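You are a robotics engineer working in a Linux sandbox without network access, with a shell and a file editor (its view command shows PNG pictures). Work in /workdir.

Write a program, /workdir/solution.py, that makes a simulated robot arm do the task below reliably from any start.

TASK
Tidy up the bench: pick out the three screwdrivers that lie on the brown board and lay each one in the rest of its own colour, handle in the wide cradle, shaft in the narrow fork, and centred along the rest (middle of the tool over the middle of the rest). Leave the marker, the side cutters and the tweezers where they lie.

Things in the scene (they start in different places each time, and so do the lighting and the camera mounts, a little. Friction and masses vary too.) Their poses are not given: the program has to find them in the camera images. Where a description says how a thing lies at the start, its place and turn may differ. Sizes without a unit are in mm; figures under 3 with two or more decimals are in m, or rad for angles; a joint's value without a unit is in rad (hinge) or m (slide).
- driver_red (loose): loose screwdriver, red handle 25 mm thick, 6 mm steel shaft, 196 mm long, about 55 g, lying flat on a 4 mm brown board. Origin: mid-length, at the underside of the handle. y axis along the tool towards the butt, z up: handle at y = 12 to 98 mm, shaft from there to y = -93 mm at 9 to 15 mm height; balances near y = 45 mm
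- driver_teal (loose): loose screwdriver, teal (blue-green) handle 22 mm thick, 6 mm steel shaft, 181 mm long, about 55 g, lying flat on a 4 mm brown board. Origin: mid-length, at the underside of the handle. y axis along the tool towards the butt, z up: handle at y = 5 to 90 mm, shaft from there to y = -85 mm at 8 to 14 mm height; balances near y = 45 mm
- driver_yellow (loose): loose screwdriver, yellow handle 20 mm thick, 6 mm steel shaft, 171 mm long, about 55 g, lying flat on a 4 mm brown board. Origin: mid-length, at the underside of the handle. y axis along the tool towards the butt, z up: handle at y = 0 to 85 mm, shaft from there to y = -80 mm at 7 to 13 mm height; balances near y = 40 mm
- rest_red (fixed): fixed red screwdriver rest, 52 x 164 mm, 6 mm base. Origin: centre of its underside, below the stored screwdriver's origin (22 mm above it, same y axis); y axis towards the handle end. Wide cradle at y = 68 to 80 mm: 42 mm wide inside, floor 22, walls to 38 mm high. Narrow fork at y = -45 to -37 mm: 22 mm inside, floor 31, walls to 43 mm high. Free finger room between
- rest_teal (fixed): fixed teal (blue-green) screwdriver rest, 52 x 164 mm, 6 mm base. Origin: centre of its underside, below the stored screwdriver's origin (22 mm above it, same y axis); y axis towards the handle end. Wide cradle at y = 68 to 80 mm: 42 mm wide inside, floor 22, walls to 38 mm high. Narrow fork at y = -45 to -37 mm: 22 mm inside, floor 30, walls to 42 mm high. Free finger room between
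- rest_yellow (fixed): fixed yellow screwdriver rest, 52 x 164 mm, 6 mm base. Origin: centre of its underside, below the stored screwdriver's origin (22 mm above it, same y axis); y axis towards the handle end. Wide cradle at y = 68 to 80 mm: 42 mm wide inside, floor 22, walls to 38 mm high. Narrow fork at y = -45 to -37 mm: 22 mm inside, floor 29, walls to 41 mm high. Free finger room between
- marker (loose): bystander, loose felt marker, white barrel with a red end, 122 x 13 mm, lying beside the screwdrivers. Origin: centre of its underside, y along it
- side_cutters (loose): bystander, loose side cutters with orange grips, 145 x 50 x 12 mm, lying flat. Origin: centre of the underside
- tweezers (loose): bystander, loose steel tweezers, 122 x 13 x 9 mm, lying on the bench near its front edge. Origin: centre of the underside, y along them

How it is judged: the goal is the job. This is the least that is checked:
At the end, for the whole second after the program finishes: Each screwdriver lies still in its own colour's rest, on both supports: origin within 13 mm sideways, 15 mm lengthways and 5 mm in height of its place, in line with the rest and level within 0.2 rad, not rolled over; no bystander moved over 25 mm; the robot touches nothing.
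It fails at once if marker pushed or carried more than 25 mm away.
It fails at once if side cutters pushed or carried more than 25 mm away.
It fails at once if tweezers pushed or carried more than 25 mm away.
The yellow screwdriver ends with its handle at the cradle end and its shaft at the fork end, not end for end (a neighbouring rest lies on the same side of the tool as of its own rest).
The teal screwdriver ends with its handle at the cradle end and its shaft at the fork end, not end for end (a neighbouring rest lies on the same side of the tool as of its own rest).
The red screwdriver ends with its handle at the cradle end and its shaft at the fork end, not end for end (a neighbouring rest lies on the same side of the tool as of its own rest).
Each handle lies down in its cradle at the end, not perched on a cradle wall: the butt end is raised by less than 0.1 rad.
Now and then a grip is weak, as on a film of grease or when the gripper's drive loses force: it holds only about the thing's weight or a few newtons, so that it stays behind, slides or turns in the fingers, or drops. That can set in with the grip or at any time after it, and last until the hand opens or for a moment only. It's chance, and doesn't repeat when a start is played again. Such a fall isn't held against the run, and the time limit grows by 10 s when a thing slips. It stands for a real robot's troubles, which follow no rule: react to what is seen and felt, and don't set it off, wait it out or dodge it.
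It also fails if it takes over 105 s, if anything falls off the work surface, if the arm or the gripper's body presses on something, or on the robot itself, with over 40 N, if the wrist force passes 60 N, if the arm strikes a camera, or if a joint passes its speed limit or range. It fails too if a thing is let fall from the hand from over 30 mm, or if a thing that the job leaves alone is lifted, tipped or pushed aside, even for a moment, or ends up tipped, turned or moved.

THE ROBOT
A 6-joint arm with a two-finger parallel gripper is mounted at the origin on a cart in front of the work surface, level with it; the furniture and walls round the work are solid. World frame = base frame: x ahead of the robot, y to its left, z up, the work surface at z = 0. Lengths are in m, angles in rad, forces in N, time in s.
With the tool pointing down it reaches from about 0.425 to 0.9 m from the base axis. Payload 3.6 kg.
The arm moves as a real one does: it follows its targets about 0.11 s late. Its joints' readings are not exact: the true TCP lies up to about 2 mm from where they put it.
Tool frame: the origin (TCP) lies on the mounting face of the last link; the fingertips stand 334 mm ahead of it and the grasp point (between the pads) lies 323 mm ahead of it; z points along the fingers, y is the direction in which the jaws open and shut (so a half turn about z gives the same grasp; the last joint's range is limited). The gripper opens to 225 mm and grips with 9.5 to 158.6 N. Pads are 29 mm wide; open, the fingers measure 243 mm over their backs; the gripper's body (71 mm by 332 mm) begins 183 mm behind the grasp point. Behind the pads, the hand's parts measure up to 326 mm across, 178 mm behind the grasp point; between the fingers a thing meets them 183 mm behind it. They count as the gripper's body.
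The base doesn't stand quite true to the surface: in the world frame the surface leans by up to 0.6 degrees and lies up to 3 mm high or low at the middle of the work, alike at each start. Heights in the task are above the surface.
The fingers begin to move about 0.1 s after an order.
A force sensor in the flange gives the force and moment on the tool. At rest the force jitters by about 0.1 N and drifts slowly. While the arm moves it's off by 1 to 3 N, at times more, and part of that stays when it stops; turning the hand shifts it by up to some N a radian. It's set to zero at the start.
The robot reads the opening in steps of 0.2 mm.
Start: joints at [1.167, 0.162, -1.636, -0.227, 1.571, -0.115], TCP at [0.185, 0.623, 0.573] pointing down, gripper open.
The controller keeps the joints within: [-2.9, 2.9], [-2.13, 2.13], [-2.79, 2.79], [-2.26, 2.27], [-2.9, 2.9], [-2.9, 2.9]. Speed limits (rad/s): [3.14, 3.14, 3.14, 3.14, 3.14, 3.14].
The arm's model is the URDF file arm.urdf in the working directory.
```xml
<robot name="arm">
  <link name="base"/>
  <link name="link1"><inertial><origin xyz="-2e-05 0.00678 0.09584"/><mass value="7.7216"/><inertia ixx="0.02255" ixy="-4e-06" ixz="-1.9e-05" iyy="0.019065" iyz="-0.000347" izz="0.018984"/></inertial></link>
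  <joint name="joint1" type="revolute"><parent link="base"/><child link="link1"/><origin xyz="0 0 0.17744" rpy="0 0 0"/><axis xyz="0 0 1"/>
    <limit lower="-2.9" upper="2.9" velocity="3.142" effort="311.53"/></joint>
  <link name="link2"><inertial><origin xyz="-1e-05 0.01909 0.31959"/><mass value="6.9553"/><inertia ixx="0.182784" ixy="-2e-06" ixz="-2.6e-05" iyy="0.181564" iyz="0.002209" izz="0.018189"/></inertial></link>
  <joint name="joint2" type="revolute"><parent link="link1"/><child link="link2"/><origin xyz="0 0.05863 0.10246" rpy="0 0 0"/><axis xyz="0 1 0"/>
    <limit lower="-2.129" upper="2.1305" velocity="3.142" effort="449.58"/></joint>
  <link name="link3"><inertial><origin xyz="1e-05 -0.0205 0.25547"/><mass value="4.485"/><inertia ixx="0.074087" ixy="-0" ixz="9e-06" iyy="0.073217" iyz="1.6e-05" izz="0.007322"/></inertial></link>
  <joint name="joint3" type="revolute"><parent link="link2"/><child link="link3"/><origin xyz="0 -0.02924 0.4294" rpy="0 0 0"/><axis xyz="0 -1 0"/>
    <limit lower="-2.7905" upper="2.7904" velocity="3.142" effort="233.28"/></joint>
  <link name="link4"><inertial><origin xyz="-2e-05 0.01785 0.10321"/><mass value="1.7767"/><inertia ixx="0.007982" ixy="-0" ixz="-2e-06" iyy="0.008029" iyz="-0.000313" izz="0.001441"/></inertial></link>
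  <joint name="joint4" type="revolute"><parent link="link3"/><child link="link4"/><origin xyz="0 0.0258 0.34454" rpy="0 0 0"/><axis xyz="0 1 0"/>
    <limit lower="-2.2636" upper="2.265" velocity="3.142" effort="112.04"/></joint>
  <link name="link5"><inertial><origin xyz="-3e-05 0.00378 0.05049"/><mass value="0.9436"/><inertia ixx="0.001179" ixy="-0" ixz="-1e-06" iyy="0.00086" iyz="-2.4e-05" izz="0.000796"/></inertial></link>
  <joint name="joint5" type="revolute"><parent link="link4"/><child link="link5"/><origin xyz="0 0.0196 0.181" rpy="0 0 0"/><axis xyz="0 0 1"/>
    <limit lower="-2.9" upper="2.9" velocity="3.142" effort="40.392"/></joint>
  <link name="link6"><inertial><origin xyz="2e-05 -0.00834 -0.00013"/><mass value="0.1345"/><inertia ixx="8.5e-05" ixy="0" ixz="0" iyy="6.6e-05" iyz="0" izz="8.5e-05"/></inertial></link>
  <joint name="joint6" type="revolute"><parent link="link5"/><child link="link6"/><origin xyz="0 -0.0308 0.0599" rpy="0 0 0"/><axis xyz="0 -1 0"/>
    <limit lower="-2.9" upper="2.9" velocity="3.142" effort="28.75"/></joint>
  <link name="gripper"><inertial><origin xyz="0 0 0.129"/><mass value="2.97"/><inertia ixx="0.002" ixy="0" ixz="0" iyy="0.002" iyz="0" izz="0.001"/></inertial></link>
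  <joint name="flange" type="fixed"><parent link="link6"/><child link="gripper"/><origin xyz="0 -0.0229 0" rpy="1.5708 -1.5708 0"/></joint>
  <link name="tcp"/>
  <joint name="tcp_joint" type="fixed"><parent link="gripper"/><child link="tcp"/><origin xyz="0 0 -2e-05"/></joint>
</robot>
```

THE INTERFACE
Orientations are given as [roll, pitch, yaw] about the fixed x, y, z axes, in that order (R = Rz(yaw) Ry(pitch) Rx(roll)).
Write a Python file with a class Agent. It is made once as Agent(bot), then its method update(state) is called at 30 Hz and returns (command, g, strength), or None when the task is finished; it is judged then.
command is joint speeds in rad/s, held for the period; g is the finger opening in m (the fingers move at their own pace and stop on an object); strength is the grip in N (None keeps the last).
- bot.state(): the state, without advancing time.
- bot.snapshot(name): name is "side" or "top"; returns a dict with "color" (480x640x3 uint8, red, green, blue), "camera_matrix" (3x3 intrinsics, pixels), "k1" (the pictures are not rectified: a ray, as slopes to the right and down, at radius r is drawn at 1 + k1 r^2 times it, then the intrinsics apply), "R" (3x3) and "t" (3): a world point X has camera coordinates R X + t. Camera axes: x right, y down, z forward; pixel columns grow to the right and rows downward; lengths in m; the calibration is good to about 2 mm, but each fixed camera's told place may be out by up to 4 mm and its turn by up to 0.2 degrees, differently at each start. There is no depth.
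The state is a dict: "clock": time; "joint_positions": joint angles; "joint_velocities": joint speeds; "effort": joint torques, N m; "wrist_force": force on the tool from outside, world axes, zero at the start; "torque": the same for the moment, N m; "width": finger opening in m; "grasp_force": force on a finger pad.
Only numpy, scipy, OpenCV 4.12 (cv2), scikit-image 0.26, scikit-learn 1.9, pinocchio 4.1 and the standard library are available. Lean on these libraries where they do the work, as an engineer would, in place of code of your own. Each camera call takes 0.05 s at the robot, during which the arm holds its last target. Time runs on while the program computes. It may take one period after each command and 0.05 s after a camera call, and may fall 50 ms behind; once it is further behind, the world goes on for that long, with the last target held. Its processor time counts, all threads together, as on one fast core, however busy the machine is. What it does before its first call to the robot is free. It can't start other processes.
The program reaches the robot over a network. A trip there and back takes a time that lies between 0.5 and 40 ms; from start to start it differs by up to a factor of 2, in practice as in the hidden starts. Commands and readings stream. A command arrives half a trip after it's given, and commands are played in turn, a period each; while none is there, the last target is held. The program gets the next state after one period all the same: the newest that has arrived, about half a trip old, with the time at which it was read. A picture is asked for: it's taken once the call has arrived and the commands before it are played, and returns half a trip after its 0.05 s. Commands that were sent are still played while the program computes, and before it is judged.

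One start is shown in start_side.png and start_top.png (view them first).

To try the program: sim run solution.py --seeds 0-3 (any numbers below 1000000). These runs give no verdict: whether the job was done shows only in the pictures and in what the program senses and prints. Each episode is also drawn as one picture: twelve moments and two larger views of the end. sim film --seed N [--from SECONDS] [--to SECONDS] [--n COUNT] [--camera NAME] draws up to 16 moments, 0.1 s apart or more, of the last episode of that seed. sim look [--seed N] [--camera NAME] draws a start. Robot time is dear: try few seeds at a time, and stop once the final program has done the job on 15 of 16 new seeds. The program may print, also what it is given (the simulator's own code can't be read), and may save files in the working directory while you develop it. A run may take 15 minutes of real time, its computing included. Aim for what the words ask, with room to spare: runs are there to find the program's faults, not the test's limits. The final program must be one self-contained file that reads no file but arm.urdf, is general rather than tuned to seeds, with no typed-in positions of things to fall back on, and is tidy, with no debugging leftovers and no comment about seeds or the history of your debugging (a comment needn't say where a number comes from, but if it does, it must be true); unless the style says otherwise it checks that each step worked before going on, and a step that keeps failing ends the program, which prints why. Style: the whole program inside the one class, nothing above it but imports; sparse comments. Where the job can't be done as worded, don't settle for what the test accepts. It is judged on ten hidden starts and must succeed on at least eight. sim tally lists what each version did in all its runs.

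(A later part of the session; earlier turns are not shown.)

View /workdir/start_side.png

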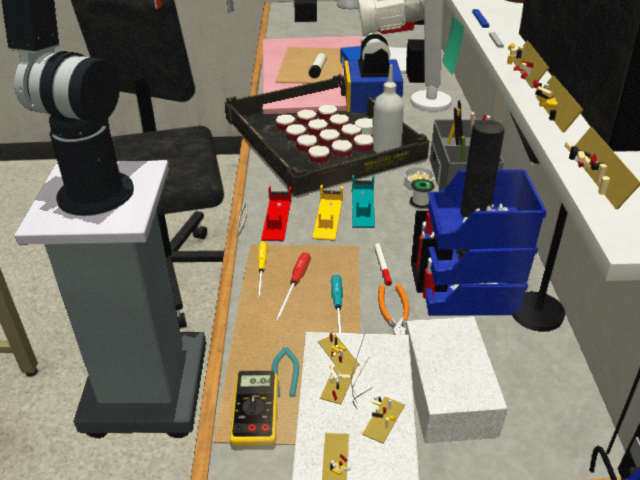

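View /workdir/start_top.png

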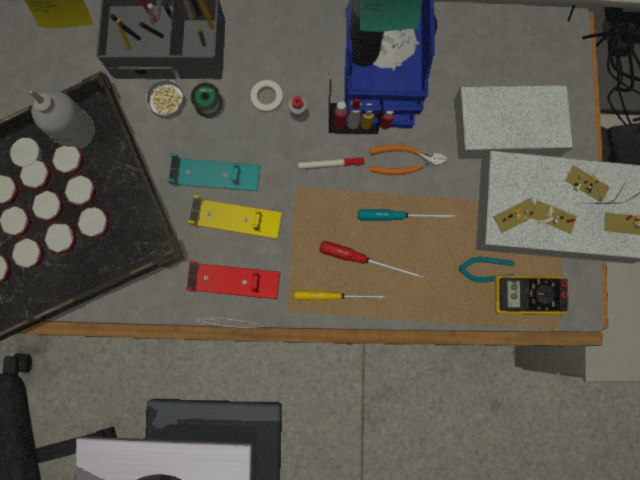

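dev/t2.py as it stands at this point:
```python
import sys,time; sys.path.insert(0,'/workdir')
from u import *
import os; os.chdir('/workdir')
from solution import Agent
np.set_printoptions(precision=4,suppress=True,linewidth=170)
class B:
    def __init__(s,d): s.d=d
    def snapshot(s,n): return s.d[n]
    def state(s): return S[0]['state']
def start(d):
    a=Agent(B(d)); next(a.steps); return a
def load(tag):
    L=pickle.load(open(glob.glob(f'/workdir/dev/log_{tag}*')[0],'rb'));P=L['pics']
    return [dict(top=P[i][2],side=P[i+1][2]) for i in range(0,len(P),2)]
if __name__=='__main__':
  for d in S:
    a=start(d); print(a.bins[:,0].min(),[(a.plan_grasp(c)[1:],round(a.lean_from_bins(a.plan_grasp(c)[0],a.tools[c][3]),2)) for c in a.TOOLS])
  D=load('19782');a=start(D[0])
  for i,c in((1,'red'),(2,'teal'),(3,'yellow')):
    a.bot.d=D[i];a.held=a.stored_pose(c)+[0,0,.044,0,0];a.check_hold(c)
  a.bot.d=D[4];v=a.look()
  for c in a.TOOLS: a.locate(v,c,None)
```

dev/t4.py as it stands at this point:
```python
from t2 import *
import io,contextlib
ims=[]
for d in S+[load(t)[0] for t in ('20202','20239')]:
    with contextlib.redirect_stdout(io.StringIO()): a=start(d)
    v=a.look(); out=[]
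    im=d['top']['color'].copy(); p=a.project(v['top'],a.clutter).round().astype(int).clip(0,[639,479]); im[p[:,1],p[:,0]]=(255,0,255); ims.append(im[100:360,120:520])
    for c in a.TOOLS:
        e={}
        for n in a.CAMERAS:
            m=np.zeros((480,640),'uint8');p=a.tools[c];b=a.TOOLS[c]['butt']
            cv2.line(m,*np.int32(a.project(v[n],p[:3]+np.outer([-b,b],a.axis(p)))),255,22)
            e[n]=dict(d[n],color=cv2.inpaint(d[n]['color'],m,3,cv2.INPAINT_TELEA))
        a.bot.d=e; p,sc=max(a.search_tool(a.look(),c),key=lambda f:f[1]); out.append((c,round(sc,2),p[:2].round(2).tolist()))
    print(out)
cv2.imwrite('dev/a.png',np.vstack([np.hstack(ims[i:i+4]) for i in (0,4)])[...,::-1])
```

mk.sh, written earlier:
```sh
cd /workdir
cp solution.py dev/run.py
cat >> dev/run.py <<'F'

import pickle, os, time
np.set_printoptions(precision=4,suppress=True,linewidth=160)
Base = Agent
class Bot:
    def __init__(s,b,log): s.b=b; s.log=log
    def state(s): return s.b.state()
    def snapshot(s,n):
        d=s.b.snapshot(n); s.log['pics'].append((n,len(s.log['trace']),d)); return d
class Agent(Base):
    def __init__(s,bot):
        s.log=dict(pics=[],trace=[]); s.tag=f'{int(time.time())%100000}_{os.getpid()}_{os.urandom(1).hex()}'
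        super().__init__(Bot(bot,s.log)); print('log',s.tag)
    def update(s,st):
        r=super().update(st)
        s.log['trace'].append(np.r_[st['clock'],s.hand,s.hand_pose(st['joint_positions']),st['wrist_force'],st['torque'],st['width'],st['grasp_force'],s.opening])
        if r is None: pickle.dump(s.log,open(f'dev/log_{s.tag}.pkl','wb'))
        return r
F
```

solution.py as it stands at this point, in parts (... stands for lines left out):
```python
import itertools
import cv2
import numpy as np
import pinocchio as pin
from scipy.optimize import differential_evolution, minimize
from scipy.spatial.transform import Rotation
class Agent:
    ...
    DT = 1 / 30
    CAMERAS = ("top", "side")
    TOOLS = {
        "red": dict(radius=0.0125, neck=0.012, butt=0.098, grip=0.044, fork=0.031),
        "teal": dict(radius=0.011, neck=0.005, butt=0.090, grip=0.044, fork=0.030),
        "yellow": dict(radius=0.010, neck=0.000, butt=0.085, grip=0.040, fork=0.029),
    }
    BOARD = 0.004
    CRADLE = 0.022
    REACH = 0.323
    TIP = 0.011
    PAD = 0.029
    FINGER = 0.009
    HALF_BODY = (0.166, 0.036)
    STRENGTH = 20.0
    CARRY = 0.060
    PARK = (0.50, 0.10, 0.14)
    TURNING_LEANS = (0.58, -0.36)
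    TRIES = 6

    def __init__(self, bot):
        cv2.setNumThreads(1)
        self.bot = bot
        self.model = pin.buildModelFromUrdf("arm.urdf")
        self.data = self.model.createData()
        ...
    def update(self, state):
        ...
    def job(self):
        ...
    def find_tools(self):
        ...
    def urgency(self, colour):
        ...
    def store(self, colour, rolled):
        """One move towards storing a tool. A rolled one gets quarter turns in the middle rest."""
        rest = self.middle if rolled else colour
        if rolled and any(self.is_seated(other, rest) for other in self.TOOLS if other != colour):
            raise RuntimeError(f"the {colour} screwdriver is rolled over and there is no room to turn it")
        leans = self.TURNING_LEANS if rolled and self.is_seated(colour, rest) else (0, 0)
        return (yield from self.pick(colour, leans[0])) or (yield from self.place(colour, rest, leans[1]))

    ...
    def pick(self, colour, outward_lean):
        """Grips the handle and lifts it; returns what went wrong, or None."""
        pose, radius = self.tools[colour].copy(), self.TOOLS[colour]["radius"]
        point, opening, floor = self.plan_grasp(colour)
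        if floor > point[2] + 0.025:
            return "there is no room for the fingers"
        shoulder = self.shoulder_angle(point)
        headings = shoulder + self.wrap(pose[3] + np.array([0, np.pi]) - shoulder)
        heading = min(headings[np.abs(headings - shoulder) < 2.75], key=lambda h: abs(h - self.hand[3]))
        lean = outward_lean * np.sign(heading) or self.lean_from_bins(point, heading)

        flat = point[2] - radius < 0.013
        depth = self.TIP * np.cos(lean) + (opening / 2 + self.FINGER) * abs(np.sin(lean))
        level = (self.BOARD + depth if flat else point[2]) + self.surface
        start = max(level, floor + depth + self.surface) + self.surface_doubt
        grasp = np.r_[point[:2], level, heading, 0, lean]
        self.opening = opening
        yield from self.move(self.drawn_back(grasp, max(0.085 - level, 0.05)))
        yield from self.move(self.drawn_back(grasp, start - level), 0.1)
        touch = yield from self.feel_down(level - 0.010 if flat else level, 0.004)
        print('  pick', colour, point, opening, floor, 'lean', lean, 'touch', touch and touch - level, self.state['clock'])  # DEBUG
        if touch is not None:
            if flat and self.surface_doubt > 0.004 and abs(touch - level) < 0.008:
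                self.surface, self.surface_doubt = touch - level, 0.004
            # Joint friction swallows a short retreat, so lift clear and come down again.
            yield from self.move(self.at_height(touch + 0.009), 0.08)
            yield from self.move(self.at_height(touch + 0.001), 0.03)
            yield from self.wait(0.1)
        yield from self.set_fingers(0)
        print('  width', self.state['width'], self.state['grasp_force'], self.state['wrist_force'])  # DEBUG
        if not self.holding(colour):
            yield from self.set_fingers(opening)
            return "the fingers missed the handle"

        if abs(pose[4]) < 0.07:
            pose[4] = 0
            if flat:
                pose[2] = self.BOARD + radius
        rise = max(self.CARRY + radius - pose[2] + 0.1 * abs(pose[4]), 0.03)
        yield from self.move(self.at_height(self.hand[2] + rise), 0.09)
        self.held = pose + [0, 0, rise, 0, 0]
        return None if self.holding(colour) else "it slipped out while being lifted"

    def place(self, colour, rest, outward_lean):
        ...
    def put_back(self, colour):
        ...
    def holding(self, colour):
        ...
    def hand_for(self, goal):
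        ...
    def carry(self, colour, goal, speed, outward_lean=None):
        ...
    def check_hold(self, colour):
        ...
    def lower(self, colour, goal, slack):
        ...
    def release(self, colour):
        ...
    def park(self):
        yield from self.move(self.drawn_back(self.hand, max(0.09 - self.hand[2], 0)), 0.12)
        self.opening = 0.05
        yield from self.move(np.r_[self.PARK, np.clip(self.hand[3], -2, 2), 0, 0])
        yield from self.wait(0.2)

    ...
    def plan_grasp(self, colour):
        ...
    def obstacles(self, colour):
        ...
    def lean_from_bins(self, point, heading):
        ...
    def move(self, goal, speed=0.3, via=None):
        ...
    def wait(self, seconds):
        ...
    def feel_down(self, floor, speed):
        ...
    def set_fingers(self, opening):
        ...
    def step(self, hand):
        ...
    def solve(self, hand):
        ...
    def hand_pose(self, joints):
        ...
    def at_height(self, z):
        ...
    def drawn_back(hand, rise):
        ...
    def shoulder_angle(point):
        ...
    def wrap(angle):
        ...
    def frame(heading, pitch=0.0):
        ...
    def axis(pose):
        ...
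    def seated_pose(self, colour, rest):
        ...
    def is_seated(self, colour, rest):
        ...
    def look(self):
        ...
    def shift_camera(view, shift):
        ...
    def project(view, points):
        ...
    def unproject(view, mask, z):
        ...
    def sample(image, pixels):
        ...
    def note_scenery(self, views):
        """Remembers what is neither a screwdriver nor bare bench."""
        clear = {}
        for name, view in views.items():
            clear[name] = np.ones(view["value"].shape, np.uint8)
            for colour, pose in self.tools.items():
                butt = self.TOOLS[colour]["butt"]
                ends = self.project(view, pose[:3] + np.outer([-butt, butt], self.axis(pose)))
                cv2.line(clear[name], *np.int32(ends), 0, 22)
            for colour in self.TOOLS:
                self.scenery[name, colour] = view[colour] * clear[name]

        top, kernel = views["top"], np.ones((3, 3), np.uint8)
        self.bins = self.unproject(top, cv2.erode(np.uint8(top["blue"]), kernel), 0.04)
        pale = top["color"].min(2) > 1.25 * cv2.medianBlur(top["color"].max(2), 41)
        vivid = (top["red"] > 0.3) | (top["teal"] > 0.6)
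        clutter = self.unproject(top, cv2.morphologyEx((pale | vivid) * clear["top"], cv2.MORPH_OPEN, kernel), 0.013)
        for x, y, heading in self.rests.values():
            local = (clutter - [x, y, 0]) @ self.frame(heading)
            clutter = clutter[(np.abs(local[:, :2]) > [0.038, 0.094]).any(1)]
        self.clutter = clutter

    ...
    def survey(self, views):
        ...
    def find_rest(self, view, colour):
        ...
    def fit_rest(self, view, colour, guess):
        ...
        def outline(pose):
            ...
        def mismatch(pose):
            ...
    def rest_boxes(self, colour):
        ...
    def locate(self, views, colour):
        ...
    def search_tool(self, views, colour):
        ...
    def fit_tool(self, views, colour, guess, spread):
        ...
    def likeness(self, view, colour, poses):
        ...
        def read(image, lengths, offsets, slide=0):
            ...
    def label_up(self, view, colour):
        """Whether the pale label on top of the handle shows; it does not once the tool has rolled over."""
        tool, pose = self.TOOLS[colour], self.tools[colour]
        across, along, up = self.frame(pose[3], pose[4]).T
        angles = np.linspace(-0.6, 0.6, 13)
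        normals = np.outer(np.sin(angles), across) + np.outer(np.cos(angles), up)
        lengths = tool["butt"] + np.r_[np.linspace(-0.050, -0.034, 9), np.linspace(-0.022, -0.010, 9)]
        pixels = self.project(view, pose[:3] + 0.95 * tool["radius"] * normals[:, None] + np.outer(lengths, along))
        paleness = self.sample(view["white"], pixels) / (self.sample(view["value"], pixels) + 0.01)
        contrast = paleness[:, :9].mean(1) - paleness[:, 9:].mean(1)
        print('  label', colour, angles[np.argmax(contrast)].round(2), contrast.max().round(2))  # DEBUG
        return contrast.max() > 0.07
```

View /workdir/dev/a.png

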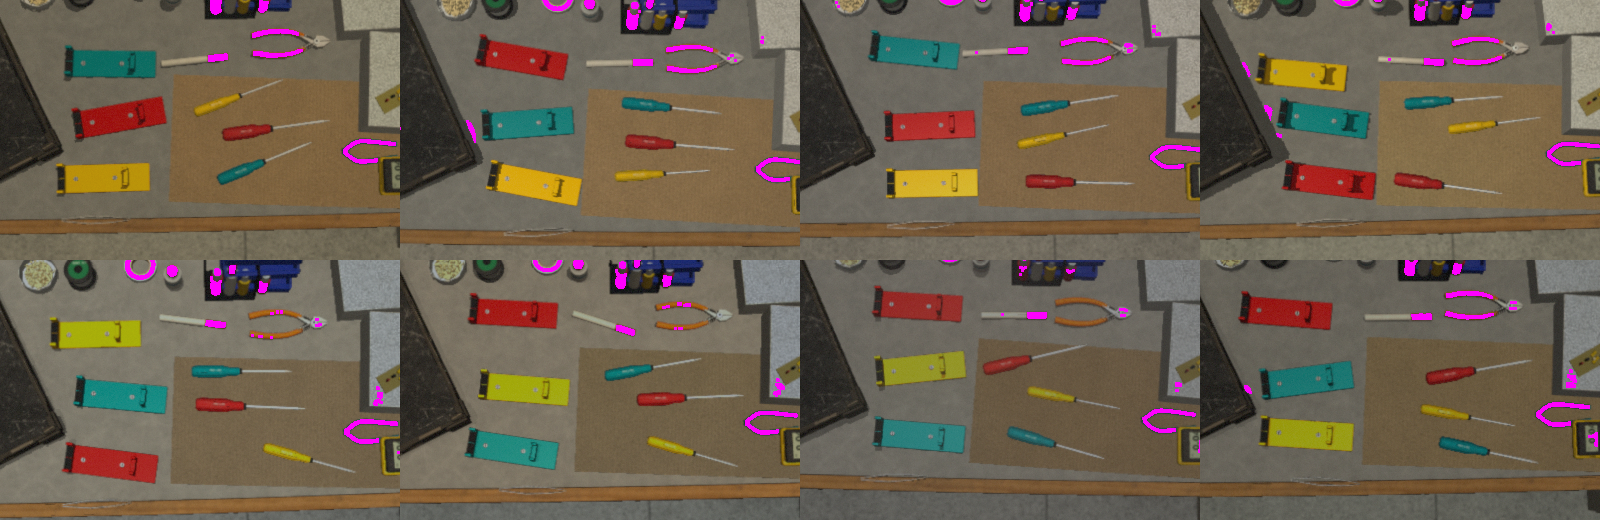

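```bash
cd /workdir/dev; cat > t5.py <<'E'
from t2 import *
import io,contextlib, pinocchio as pin
from scipy.optimize import least_squares as L
s=S[1]
# shelf top front edge: two points on it in the side view, one in the top view
col=s['top']['color'][:12,600].astype(int).sum(1);print(col)
for sp in ([(603,600),(1000,1185)],[(590,615),(1000,1200)]):
  sp=[(np.array(b)-[0,600])/2.5+[220,0] for b in sp]
  r=L(lambda v:np.r_[proj(s['side'],np.r_[v[0],v[2],v[1]])-sp[0],proj(s['side'],np.r_[v[0],v[3],v[1]])-sp[1],proj(s['top'],np.r_[v[0],v[4],v[1]])-[600,4]],[.9,.4,.5,-.5,-.6]);print(r.x,r.fun)
with contextlib.redirect_stdout(io.StringIO()): a=start(S[0])
q0=a.joints.copy()
def ik(h):
    a.joints=q0
    for t in np.linspace(0,1,20): a.joints=a.solve(a.hand+(np.array(h)-a.hand)*t)
    return a.joints
for x in (.52,.54,.56,.58,.6):
  print(x,[max(l for l in np.arange(0,.7,.01) if all((np.abs(ik([x-(z-.025)*np.tan(l)*k,y,z,hd,0,-l]))<[2.85,2.1,2.76,2.23,2.85,2.85]).all() for z,k in((.025,0),(.09,1)))).round(2) for hd in(1.37,1.75) for y in(-.04,-.1)])
E
python t5.py | sed 's/np.float..//g'; grep -h "" /dev/null; python - <<'E'
from t2 import *
E
```

View /workdir/pics/film_18_8.png

```text
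[194 199 195 211 197 191 195 212 206 234 254 257]
[ 0.7245  0.5615 -0.4156 -0.9588 -0.5658] [-0.0212  0.0151  0.0111 -0.0072  0.     -0.    ]
[ 0.7325  0.545  -0.3764 -0.9458 -0.5727] [ 3.9217 -2.7234 -2.0576  1.304  -0.      0.    ]
0.52 [(0.32), (0.34), (0.33), (0.37)]
0.54 [(0.36), (0.37), (0.37), (0.41)]
0.56 [(0.4), (0.41), (0.41), (0.45)]
0.58 [(0.42), (0.43), (0.45), (0.48)]
0.6 [(0.44), (0.45), (0.47), (0.5)]
```

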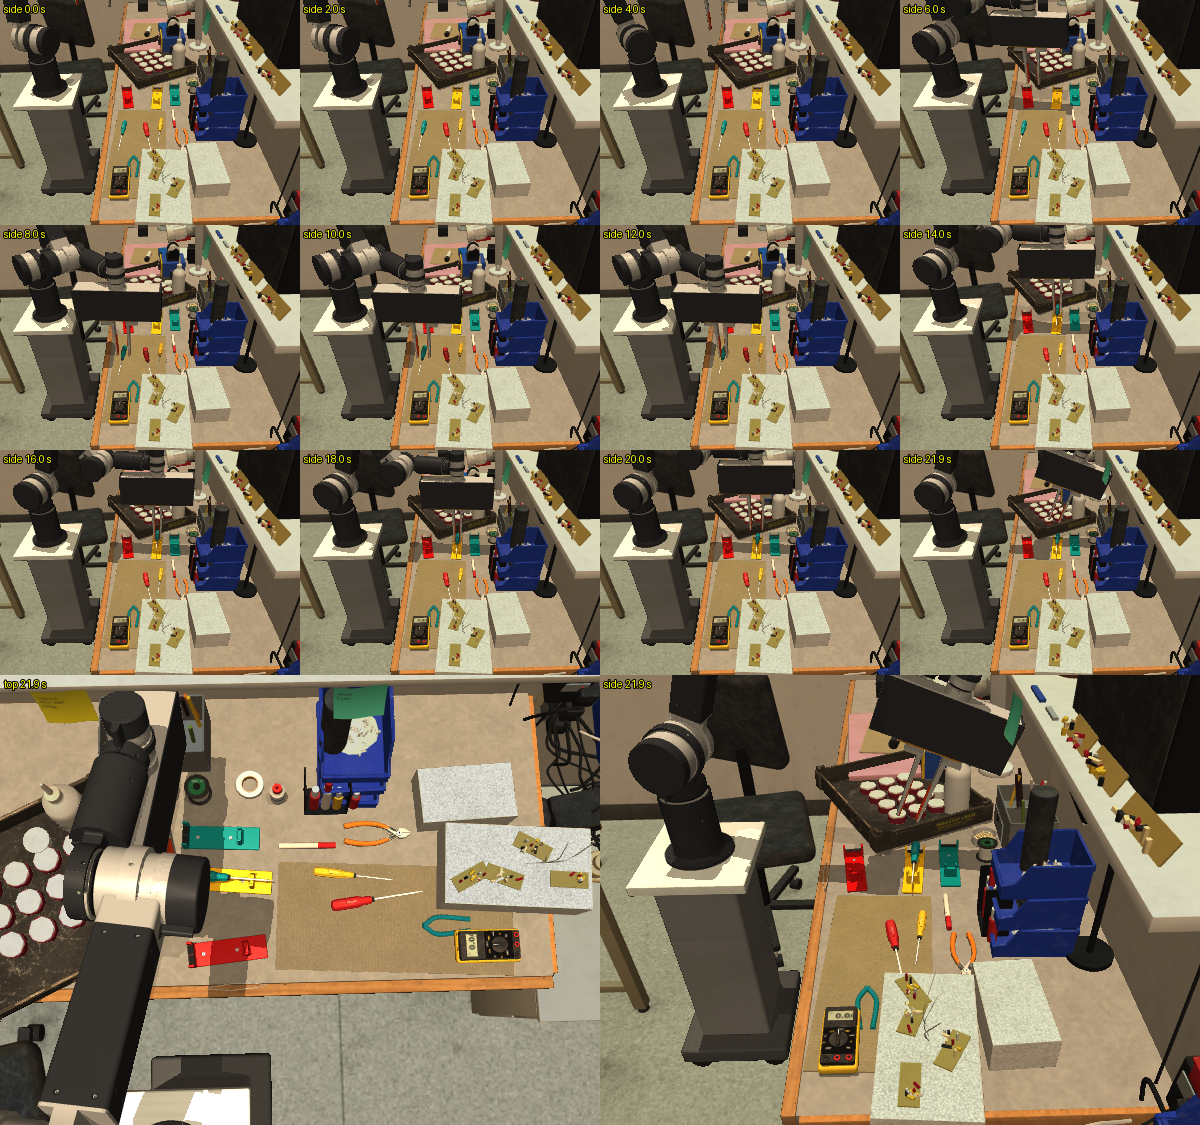

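```bash
cd /workdir/dev; cat > t6.py <<'E'
from t2 import *
from scipy.optimize import least_squares as L
s=S[1]
for a,b in (((948,68),(573,735)),((1097,65),(602,778))):
  a=np.array(a)/2.5;b=(np.array(b)-[0,600])/2.5+[220,0]
  r=L(lambda X:np.r_[proj(s['top'],X)-a,proj(s['side'],X)-b],[.6,0,.1]);print(r.x.round(3),r.fun.round(1))
X=r.x
for b in((630,655),(603,600),(1000,1185),(1000,1270)):
  b=(np.array(b)-[0,600])/2.5+[220,0]
  for x in (X[0],X[0]+.01): print(x,L(lambda v:proj(s['side'],np.r_[x,v])-b,[-.3,.4]).x)
E
python t6.py
```

```text
[ 0.737 -0.321  0.448] [-0.   0.5  0.6 -0.2]
[ 0.739 -0.397  0.45 ] [-0.   0.4  0.5 -0.2]
0.7394697735275236 [-0.4283  0.5346]
0.7494697735275236 [-0.39    0.5218]
0.7394697735275236 [-0.3533  0.5429]
0.7494697735275236 [-0.3117  0.5304]
0.7394697735275236 [-0.9341  0.5428]
0.7494697735275236 [-0.9176  0.5303]
0.7394697735275236 [-0.9482  0.5214]
0.7494697735275236 [-0.9323  0.508 ]
```

```bash
cd /workdir; python - <<'E'
s=open('solution.py').read()
def rep(a,b,n=1):
    global s
    assert s.count(a)==n,(a,s.count(a))
    s=s.replace(a,b)
rep("    TURNING_LEANS = (0.58, -0.36)\n","")
rep("    CARRY = 0.060\n","    CARRY = 0.060\n    HOVER = 0.080\n")
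rep('''        leans = self.TURNING_LEANS if rolled and self.is_seated(colour, rest) else (0, 0)
''','''        leans = (0, 0)
        if rolled and self.is_seated(colour, rest):
            # Swing far enough to tip the handle; the farther out, the more the elbow lets it lean in.
            leans = np.array([0.59, -0.35]) - 1.5 * (self.tools[colour][0] - 0.54)
''')
rep('''        yield from self.move(self.drawn_back(grasp, max(0.085 - level, 0.05)))
''','''        approach = self.drawn_back(grasp, max(self.HOVER - level, 0.04))
        if outward_lean:
            # The wrist only fits under the wall shelf when the hand is low.
            yield from self.move(np.r_[approach[:5], 0])
        yield from self.move(approach)
''')
rep('''max(0.09 - self.hand[2], 0)), 0.12)
''','''max(self.HOVER - self.hand[2], 0)), 0.12)
        if abs(self.hand[5]) > 0.26:
            yield from self.move(np.r_[self.hand[:5], 0])
''')
rep('''        pale = top["color"].min(2) > 1.25 * cv2.medianBlur(top["color"].max(2), 41)
        vivid = (top["red"] > 0.3) | (top["teal"] > 0.6)
''','''        value = top["color"].max(2)
        pale = (value > 1.22 * cv2.medianBlur(value, 41)) & (top["white"] > 0.7 * top["value"])
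        vivid = (top["red"] > 0.15) | (top["teal"] > 0.6)
''')
open('solution.py','w').write(s)
E
cd dev; sed -i '/for c in a.TOOLS:/,/print(out)/d' t4.py; OMP_NUM_THREADS=1 python t4.py; cd ..
bash dev/mk.sh; cat >> dev/run.py <<'E'
    n=0
    def store(s,c,rolled):
        s.n+=1
        if s.n==1: return (yield from s.pick(c,0)) or (yield from s.place(c,s.middle,0))
        if s.n==2: print('INJECT roll'); return (yield from super().store(c,True))
        return (yield from super().store(c,rolled))
E
sim run dev/run.py --seeds 8 | grep -v 'see .* -0\.[34]'
```

View /workdir/dev/a.png

```text
seed 8: stopped at 105.01 s: out of time (105.01 s, 3.77 s of it while the program computed)
  peaks (forces smoothed over 0.04 s; joint_speed as a share of its limit): {'wrist_N': 34.76, 'joint_speed': 0.69}
  printed:
    log 20850_1836_ee
      pick teal [ 0.4217 -0.3689  0.0179] 0.044 0.0 lean -0.0 touch -0.002068181543529654 10.275
      width 0.02112 19.988874793052673 [ 1.5749 -1.0159  2.7225]
      held [ 0.0012 -0.      0.0015  0.0135  0.0279] 0.72 0.02112 14.575
      lower -0.0022835946244296607 0.02112 17.8583
      see teal [ 0.5807 -0.1326  0.0301  1.464   0.0394] 0.88 [-92.2 -23.4  -2.9 -61.9  39.4]
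      label red 0.0 0.19
      label teal 0.0 0.43
      label yellow 0.0 0.23
    20.1 s, teal screwdriver: it does not lie right in its own rest.
    INJECT roll
      pick teal [ 0.5854 -0.0889  0.0318] 0.044 0.006 lean 0.5289481728642716 touch None 24.8
      width 0.02838 20.007461352259384 [ 2.5161  2.625  35.3097]
      held [ 0.0065 -0.0036  0.0008  0.0155  0.0478] 0.61 0.02838 28.2667
      lower 0.0027564337240017223 0.02838 31.4167
      see teal [ 0.5789 -0.1304  0.0304  1.5112  0.0407] 0.91 [-94.  -21.2  -2.6 -14.7  40.7]
      label red 0.0 0.18
      label teal -0.6 0.02
      label yellow 0.0 0.23
    34.5 s, teal screwdriver: it is rolled over.
      pick teal [ 0.5815 -0.0865  0.0322] 0.044 0.006 lean 0.5317133736780117 touch None 39.25
      width 0.028875 19.993497118062464 [ 3.3066  1.6585 19.4394]
      held [ 0.0067 -0.0036  0.0005  0.0091  0.03  ] 0.63 0.028875 42.7167
      lower 0.003790681831963419 0.028875 45.7667
      see teal [ 0.5784 -0.1319  0.0311  1.5281  0.0341] 0.88 [-94.5 -22.7  -1.9   2.2  34.1]
      label red 0.0 0.18
      label teal 0.6 0.06
      label yellow 0.0 0.23
    48.9 s, teal screwdriver: it is rolled over.
      pick teal [ 0.5803 -0.0879  0.0326] 0.044 0.006 lean 0.5323676369973076 touch None 53.5917
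      width 0.02838 20.002049513641396 [ 1.5947  0.2926 20.1719]
      held [ 0.0068 -0.0019 -0.0006  0.0148  0.0396] 0.61 0.02838 57.025
      lower 0.003478214534477872 0.02838 60.075
      see teal [ 0.5788 -0.132   0.0303  1.5144  0.0398] 0.9 [-94.  -22.8  -2.7 -11.5  39.8]
      label red 0.0 0.18
      label teal 0.4 0.02
      label yellow 0.0 0.24
    63.2 s, teal screwdriver: it is rolled over.
      pick teal [ 0.5813 -0.0881  0.0321] 0.044 0.006 lean 0.5317410061961314 touch None 67.8833
      width 0.028875 19.99308328789425 [ 2.2479  2.654  25.5501]
      held [ 0.007  -0.0023 -0.0001  0.01    0.0383] 0.61 0.028875 71.35
      lower 0.0037940650917275692 0.028875 74.4
      see teal [ 0.578  -0.132   0.0303  1.5254  0.0487] 0.89 [-94.9 -22.8  -2.7  -0.5  48.7]
      label red 0.0 0.19
      label teal 0.0 0.44
      label yellow 0.0 0.23
    77.5 s, teal screwdriver: it does not lie right in its own rest.
      pick teal [ 0.58   -0.0881  0.0324] 0.044 0.006 lean 0.0 touch None 80.9417
      width 0.02112 19.970352351665497 [ 1.4009 -0.2967  0.372 ]
      held [ 0.0007 -0.0011  0.0012  0.0088  0.0284] 0.61 0.02112 83.075
      lower -0.0025752206168059705 0.02112 86.3917
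      see teal [ 0.6743 -0.1079  0.0296  1.5271  0.0283] 0.81 [ 1.4  1.3 -3.4  1.2 28.3]
      label red 0.0 0.17
      label teal 0.0 0.41
      label yellow 0.0 0.22
      pick red [ 0.5246 -0.3975  0.0196] 0.047 0.0 lean -0.0 touch -0.0005234326345231466 93.25
      width 0.02343 19.880830943584442 [ 2.6597 -0.7931  4.6339]
      held [ 0.0019  0.0014 -0.0006 -0.002   0.0196] 0.66 0.02343 97.55
      lower 0.00020199462375315724 0.02343 100.5667
      see red [ 0.4301 -0.1187  0.0325  1.6845  0.0392] 0.78 [ 0.3  1.7 -2.  11.8 39.2]
      see teal [ 0.6743 -0.108   0.0296  1.527   0.0261] 0.81 [ 1.4  1.2 -3.4  1.1 26.1]
      label red -0.1 0.2
      label teal 0.0 0.44
      label yellow 0.0 0.24
seed 8 drawn, picture: /workdir/pics/film_19_8.png
1 run
```

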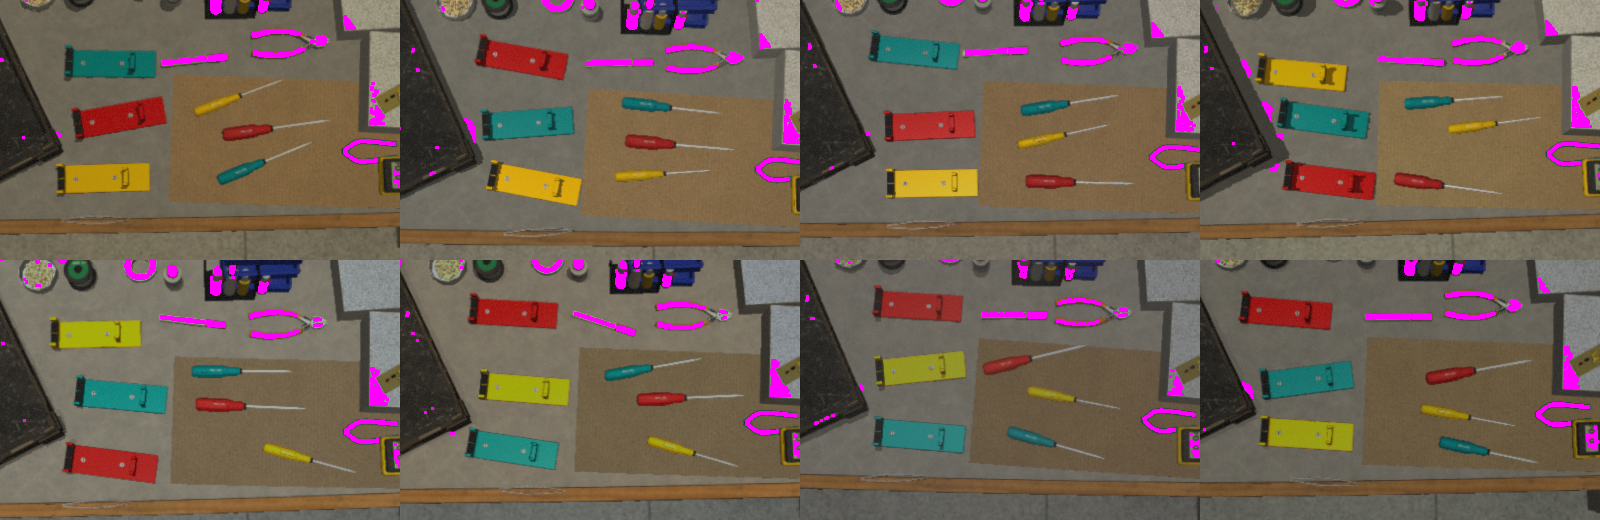

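```bash
cd /workdir; python - <<'E'
s=open('solution.py').read()
def rep(a,b,n=1):
    global s
    assert s.count(a)==n,(a,s.count(a))
    s=s.replace(a,b)
rep('''        grasp = np.r_[point[:2], level, heading, 0, lean]
''','''        # Offset so that, in a leaning grip, the upper finger does not press the handle down.
        grasp = np.r_[point[:2] - 0.008 * lean * self.frame(heading)[:2, 0], level, heading, 0, lean]
''')
rep("np.linspace(-0.6, 0.6, 13)","np.linspace(-0.4, 0.4, 9)")
rep("contrast.max() > 0.07","contrast.max() > 0.08")
open('solution.py','w').write(s)
E
bash dev/mk.sh; sim run dev/run.py --seeds 10-17 > dev/o1.txt; grep -v -E 'see .* -0\.[34]|label|width|pick' dev/o1.txt; grep label dev/o1.txt | awk '{print $2,$4}' | sort -k2 -n | head -4; grep pick dev/o1.txt | sed 's/.*lean/lean/'
```

```text
seed 10: ran (49.78 s, 4.17 s of it while the program computed)
  peaks (forces smoothed over 0.04 s; joint_speed as a share of its limit): {'wrist_N': 16.34, 'joint_speed': 0.45}
  printed:
    log 20951_1880_0b
      held [0.0001 0.0011 0.0021 0.0062 0.0182] 0.7 0.02343 14.6583
      lower -0.002727137360906226 0.02343 17.9583
      see red [ 0.6834 -0.0934  0.0323  1.4247  0.0292] 0.79 [ 0.8  1.1 -2.2 -2.2 29.2]
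      held [ 0.0003 -0.001   0.0018 -0.0055  0.0155] 0.62 0.018645 28.3083
      lower -0.0014076800130312511 0.018645 31.4833
      see red [ 0.6834 -0.0935  0.0324  1.4256  0.029 ] 0.79 [ 0.8  1.  -2.1 -1.3 29. ]
      see yellow [ 0.451  -0.1306  0.0299  1.5205  0.0227] 0.69 [ 0.3  1.9 -2.1 14.5 22.7]
      held [-0.      0.0011  0.0003  0.0158  0.0095] 0.61 0.02112 42.3
      lower 8.841418509293597e-05 0.02112 45.3333
      see red [ 0.6833 -0.0935  0.0323  1.4283  0.0319] 0.79 [ 0.7  1.  -2.2  1.4 31.9]
      see teal [ 0.5451 -0.132   0.0317  1.6756  0.0274] 0.76 [ 1.   2.1 -1.3 -5.1 27.4]
      see yellow [ 0.451  -0.1305  0.0297  1.5164  0.0275] 0.69 [ 0.3  2.  -2.3 10.4 27.5]
    Done: all three screwdrivers lie in their rests.
seed 11: ran (57.7 s, 3.02 s of it while the program computed)
  peaks (forces smoothed over 0.04 s; joint_speed as a share of its limit): {'wrist_N': 14.02, 'joint_speed': 0.46}
  printed:
    log 20951_1881_02
      held [-0.0015  0.0011  0.0032  0.0028  0.0288] 0.7 0.02112 14.9333
      lower -0.0033478189191695623 0.02112 18.3
      see teal [ 0.6673 -0.1128  0.0317  1.4438  0.0285] 0.78 [ 0.8  1.  -1.3  9.5 28.5]
      held [-0.0026 -0.0004  0.0008  0.0113 -0.0012] 0.56 0.02343 28.65
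      lower -0.0007432854028737029 0.02343 31.7583
      see red [ 0.4299 -0.1278  0.0331  1.3829  0.0397] 0.77 [  1.8   1.2  -1.4 -11.7  39.7]
      see teal [ 0.6673 -0.1128  0.0317  1.4438  0.0285] 0.78 [ 0.8  1.  -1.3  9.5 28.5]
      see red [ 0.43   -0.1277  0.0332  1.3884  0.0326] 0.77 [ 1.9  1.4 -1.3 -6.2 32.6]
      see teal [ 0.6673 -0.1128  0.0317  1.4438  0.0285] 0.78 [ 0.8  1.  -1.3  9.5 28.5]
    42.6 s, yellow screwdriver: it slipped out while being lifted.
      held [-0.0018  0.0002 -0.0006 -0.0061  0.0367] 0.66 0.018645 50.85
      lower -0.0001415656887999578 0.018645 53.8917
      see red [ 0.4302 -0.1277  0.0327  1.3805  0.0425] 0.77 [  2.1   1.4  -1.8 -14.1  42.5]
      see teal [ 0.6674 -0.1127  0.0314  1.4414  0.0323] 0.78 [ 0.9  1.1 -1.6  7.1 32.3]
      see yellow [ 0.5684 -0.1113  0.0301  1.5776  0.0294] 0.74 [ 1.   1.1 -1.9 -2.8 29.4]
    Done: all three screwdrivers lie in their rests.
seed 12: ran (50.33 s, 2.86 s of it while the program computed)
  peaks (forces smoothed over 0.04 s; joint_speed as a share of its limit): {'wrist_N': 16.65, 'joint_speed': 0.4}
  printed:
    log 20951_1884_2c
      held [-0.0017  0.0007  0.0022  0.0163  0.0253] 0.7 0.02343 15.0917
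      lower -0.0033340951306693872 0.02343 18.475
      see red [ 0.663  -0.0834  0.0323  1.4432  0.0477] 0.81 [ 1.3  0.3 -2.2 -2.7 47.7]
      held [-0.0008 -0.0007 -0.0009  0.0086  0.0219] 0.72 0.01947 29.8667
      lower 0.0005460422364990808 0.01947 32.85
      see red [ 0.663  -0.0834  0.0323  1.4432  0.0477] 0.81 [ 1.3  0.3 -2.2 -2.7 47.7]
      see yellow [ 0.4334 -0.1152  0.0299  1.5856  0.0242] 0.78 [ 0.5  1.7 -2.1  4.9 24.2]
      held [-0.0023 -0.0005  0.0005  0.0131  0.0291] 0.71 0.02112 43.425
      lower -0.0006420887212946064 0.02112 46.5417
      see red [ 0.6628 -0.0839  0.0325  1.4464  0.0483] 0.81 [ 1.1 -0.2 -2.   0.5 48.3]
      see teal [ 0.5663 -0.1272  0.0318  1.4109  0.0453] 0.8 [ 2.   1.5 -1.2 -4.3 45.3]
      see yellow [ 0.4333 -0.1155  0.0302  1.5859  0.0206] 0.77 [ 0.5  1.4 -1.8  5.2 20.6]
    Done: all three screwdrivers lie in their rests.
seed 13: ran (49.7 s, 2.69 s of it while the program computed)
  peaks (forces smoothed over 0.04 s; joint_speed as a share of its limit): {'wrist_N': 16.83, 'joint_speed': 0.42}
  printed:
    log 20951_1882_07
      held [ 0.0015  0.0011  0.0026 -0.013   0.0043] 0.67 0.02343 15.075
      lower -0.003506168729195999 0.02343 18.4417
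      see red [ 0.6594 -0.066   0.0319  1.5074  0.0358] 0.8 [ 0.7  1.  -2.6 23.7 35.8]
      held [ 0.0015 -0.0009 -0.0001 -0.0008  0.0352] 0.69 0.018645 29.45
      lower 0.0003969361958233858 0.018645 32.425
      see red [ 0.6594 -0.066   0.0319  1.5074  0.0358] 0.8 [ 0.7  1.  -2.6 23.7 35.8]
      see yellow [ 0.4389 -0.096   0.0303  1.6832  0.0343] 0.71 [ 0.7  1.1 -1.7  7.2 34.3]
      held [ 0.0011 -0.0007  0.0017  0.0097  0.0138] 0.68 0.02112 42.8
      lower -0.0012349811317200893 0.02112 45.9333
      see red [ 0.6594 -0.066   0.0319  1.5074  0.0358] 0.8 [ 0.7  1.  -2.6 23.7 35.8]
      see teal [ 0.536  -0.1169  0.0315  1.379   0.0564] 0.79 [ 0.9  1.5 -1.5 -9.7 56.4]
      see yellow [ 0.4383 -0.0955  0.03    1.6824  0.0371] 0.72 [ 0.2  1.5 -2.   6.4 37.1]
    Done: all three screwdrivers lie in their rests.
seed 14: ran (48.21 s, 2.84 s of it while the program computed)
  peaks (forces smoothed over 0.04 s; joint_speed as a share of its limit): {'wrist_N': 18.33, 'joint_speed': 0.43}
  printed:
    log 20986_1917_a3
      held [-0.001   0.0009  0.0005 -0.0067  0.0011] 0.66 0.02112 14.175
      lower -0.002206006222800025 0.02112 17.5083
      see teal [ 0.6623 -0.1066  0.0305  1.6874  0.0229] 0.76 [ 0.3  0.6 -2.5 33.3 22.9]
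      held [-0.0008  0.0003  0.0008  0.0065 -0.0315] 0.61 0.018645 27.6083
      lower -0.0012548376641487308 0.018645 30.7917
      see teal [ 0.6625 -0.1066  0.0299  1.6875  0.0353] 0.76 [ 0.5  0.7 -3.1 33.5 35.3]
      see yellow [ 0.4463 -0.1284  0.0299  1.3948  0.0279] 0.74 [ 0.8  1.2 -2.1 -9.4 27.9]
      held [-0.0018  0.0003  0.0001  0.016   0.0269] 0.66 0.025079999999999998 41.4167
      lower 0.0002974384894611909 0.024915 44.4333
      see red [ 0.5469 -0.1248  0.0323  1.6991  0.0485] 0.8 [ 1.   0.6 -2.2 -2.1 48.5]
      see teal [ 0.6625 -0.1066  0.0301  1.6841  0.0293] 0.76 [ 0.5  0.6 -2.9 30.1 29.3]
      see yellow [ 0.4463 -0.1284  0.0299  1.3948  0.0279] 0.73 [ 0.8  1.2 -2.1 -9.4 27.9]
    Done: all three screwdrivers lie in their rests.
seed 15: ran (47.39 s, 2.73 s of it while the program computed)
  peaks (forces smoothed over 0.04 s; joint_speed as a share of its limit): {'wrist_N': 18.88, 'joint_speed': 0.46}
  printed:
    log 20987_1920_80
      held [-0.0008  0.0007 -0.0007  0.0046  0.0189] 0.7 0.02112 14.25
      lower -0.0006193253782243897 0.02112 17.3667
      see teal [ 0.6647 -0.1151  0.0287  1.5187  0.047 ] 0.79 [ 2.2  2.  -4.3  7.8 47. ]
      held [ 0.0004 -0.0004  0.0006 -0.0208  0.0156] 0.57 0.02343 27.2417
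      lower -0.0004394856442574875 0.02343 30.325
      see red [ 0.4302 -0.1185  0.0334  1.4195  0.0191] 0.78 [ 1.3  0.8 -1.1 14.5 19.1]
      see teal [ 0.6647 -0.1151  0.0286  1.5194  0.0481] 0.79 [ 2.2  2.  -4.4  8.4 48.1]
      held [ 0.0005  0.0005 -0.0001 -0.0173  0.0188] 0.67 0.018645 40.3667
      lower -0.0017204561470486185 0.018645 43.575
      see red [ 0.4304 -0.1184  0.0333  1.4208  0.0189] 0.78 [ 1.5  0.9 -1.2 15.7 18.9]
      see teal [ 0.6645 -0.1151  0.0288  1.5194  0.0477] 0.79 [ 2.   2.  -4.2  8.4 47.7]
      see yellow [ 0.5464 -0.1348  0.0297  1.7038  0.0581] 0.73 [ 1.2  0.4 -2.3 20.7 58.1]
    Done: all three screwdrivers lie in their rests.
seed 16: ran (49.18 s, 2.86 s of it while the program computed)
  peaks (forces smoothed over 0.04 s; joint_speed as a share of its limit): {'wrist_N': 16.19, 'joint_speed': 0.41}
  printed:
    log 20989_1933_39
      held [0.0012 0.0017 0.0016 0.0028 0.0327] 0.68 0.02343 14.9083
      lower None 0.02343 18.6833
      see red [ 0.6467 -0.1082  0.0333  1.5153  0.0392] 0.82 [-0.4 -0.2 -1.2  5.4 39.2]
      held [ 0.0006 -0.0008 -0.0006 -0.0211  0.0052] 0.67 0.01881 29.15
      lower -0.00011574542315966052 0.01881 32.1917
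      see red [ 0.6468 -0.1082  0.0329  1.5186  0.0441] 0.82 [-0.4 -0.2 -1.6  8.7 44.1]
      see yellow [ 0.407  -0.1281  0.0301  1.6531  0.0271] 0.76 [ 0.6  1.6 -1.9 17.3 27.1]
      held [-0.0004  0.     -0.0008  0.015   0.0242] 0.64 0.02112 42.3583
      lower 0.00035364776641029494 0.02112 45.3667
      see teal [ 0.5475 -0.1388  0.0293  1.6876  0.0479] 0.78 [ 0.8  4.2 -3.7 -0.5 47.9]
      see yellow [ 0.4066 -0.1281  0.0299  1.6529  0.0293] 0.77 [ 0.3  1.6 -2.1 17.2 29.3]
    Done: all three screwdrivers lie in their rests.
seed 17: ran (49.68 s, 4.18 s of it while the program computed)
  peaks (forces smoothed over 0.04 s; joint_speed as a share of its limit): {'wrist_N': 18.13, 'joint_speed': 0.39}
  printed:
    log 20992_1941_0c
      held [-0.0024 -0.      0.0002  0.0015  0.0308] 0.63 0.02112 14.0417
      lower -0.002016448080926478 0.02112 17.2917
      see teal [ 0.6469 -0.1205  0.0294  1.6167  0.0327] 0.74 [ 0.5  0.6 -3.6 14.1 32.7]
      held [-0.0031  0.0002  0.0006  0.0092  0.0433] 0.62 0.02343 28.2083
      lower -0.001326748154048027 0.02343 31.3917
      see red [ 0.4469 -0.1367  0.0323  1.5032  0.0338] 0.8 [  2.3   0.6  -2.2 -16.6  33.8]
      see teal [ 0.6469 -0.1204  0.0294  1.6134  0.0303] 0.74 [ 0.6  0.6 -3.6 10.8 30.3]
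      held [-0.002   0.0007 -0.0015 -0.0088  0.0237] 0.66 0.018645 42.8167
      lower -0.0004536749276003865 0.018645 45.9
      see red [ 0.447  -0.1368  0.0323  1.5004  0.0327] 0.79 [  2.4   0.6  -2.2 -19.5  32.7]
      see teal [ 0.6469 -0.1205  0.0297  1.6185  0.0263] 0.74 [ 0.6  0.6 -3.3 15.9 26.3]
      see yellow [ 0.5347 -0.1328  0.0298  1.6295  0.0363] 0.72 [-0.1 -0.  -2.2 17.6 36.3]
    Done: all three screwdrivers lie in their rests.
seed 10 drawn, picture: /workdir/pics/film_27_10.png
seed 11 drawn, picture: /workdir/pics/film_27_11.png
seed 12 drawn, picture: /workdir/pics/film_27_12.png
seed 13 drawn, picture: /workdir/pics/film_27_13.png
seed 14 drawn, picture: /workdir/pics/film_27_14.png
seed 15 drawn, picture: /workdir/pics/film_27_15.png
seed 16 drawn, picture: /workdir/pics/film_27_16.png
seed 17 drawn, picture: /workdir/pics/film_27_17.png
8 run
red 0.14
red 0.16
red 0.16
red 0.16
lean -0.0 touch -0.002481965659755156 10.225
lean -0.0 touch 0.000359317858323438 24.4417
lean -0.0 touch -0.0006565857576847356 38.6
lean -0.0 touch -0.0017130542042078506 10.2
lean -0.0 touch -0.000888318222136808 24.9167
lean -0.0 touch -0.001526588000660023 38.45
lean -0.0 touch -0.0015122990698040462 47.1167
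lean -0.0 touch -0.001790460969100613 10.2917
lean -0.12021287328919325 touch -0.001125401642161905 25.4333
lean -0.0 touch -0.0009697168764424835 39.4917
lean -0.0 touch -0.0016971207638901559 10.1417
lean -0.0 touch -0.0011135721739205517 25.2167
lean -0.0 touch -0.0010750474533569587 38.9667
lean -0.0 touch -0.002738060665897199 10.075
lean -0.0 touch 0.0004981622985401613 23.8417
lean -0.13714729799971398 touch -0.00041116379424519303 37.4167
lean -0.007588285515078286 touch -0.0035090715304325996 10.25
lean -0.0 touch 0.0006111598873864109 23.5417
lean -0.0 touch 0.0011747777154305604 36.4333
lean 0.0 touch -0.0018180157694339533 10.275
lean -0.0 touch -0.0009645491113118854 25.35
lean -0.0 touch -0.0015916860430525426 38.825
lean -0.0 touch -0.0029036309800810484 10.1083
lean -0.0 touch 0.0007760495067620221 24.3417
lean -0.0 touch 0.0003468344437749238 38.65
```

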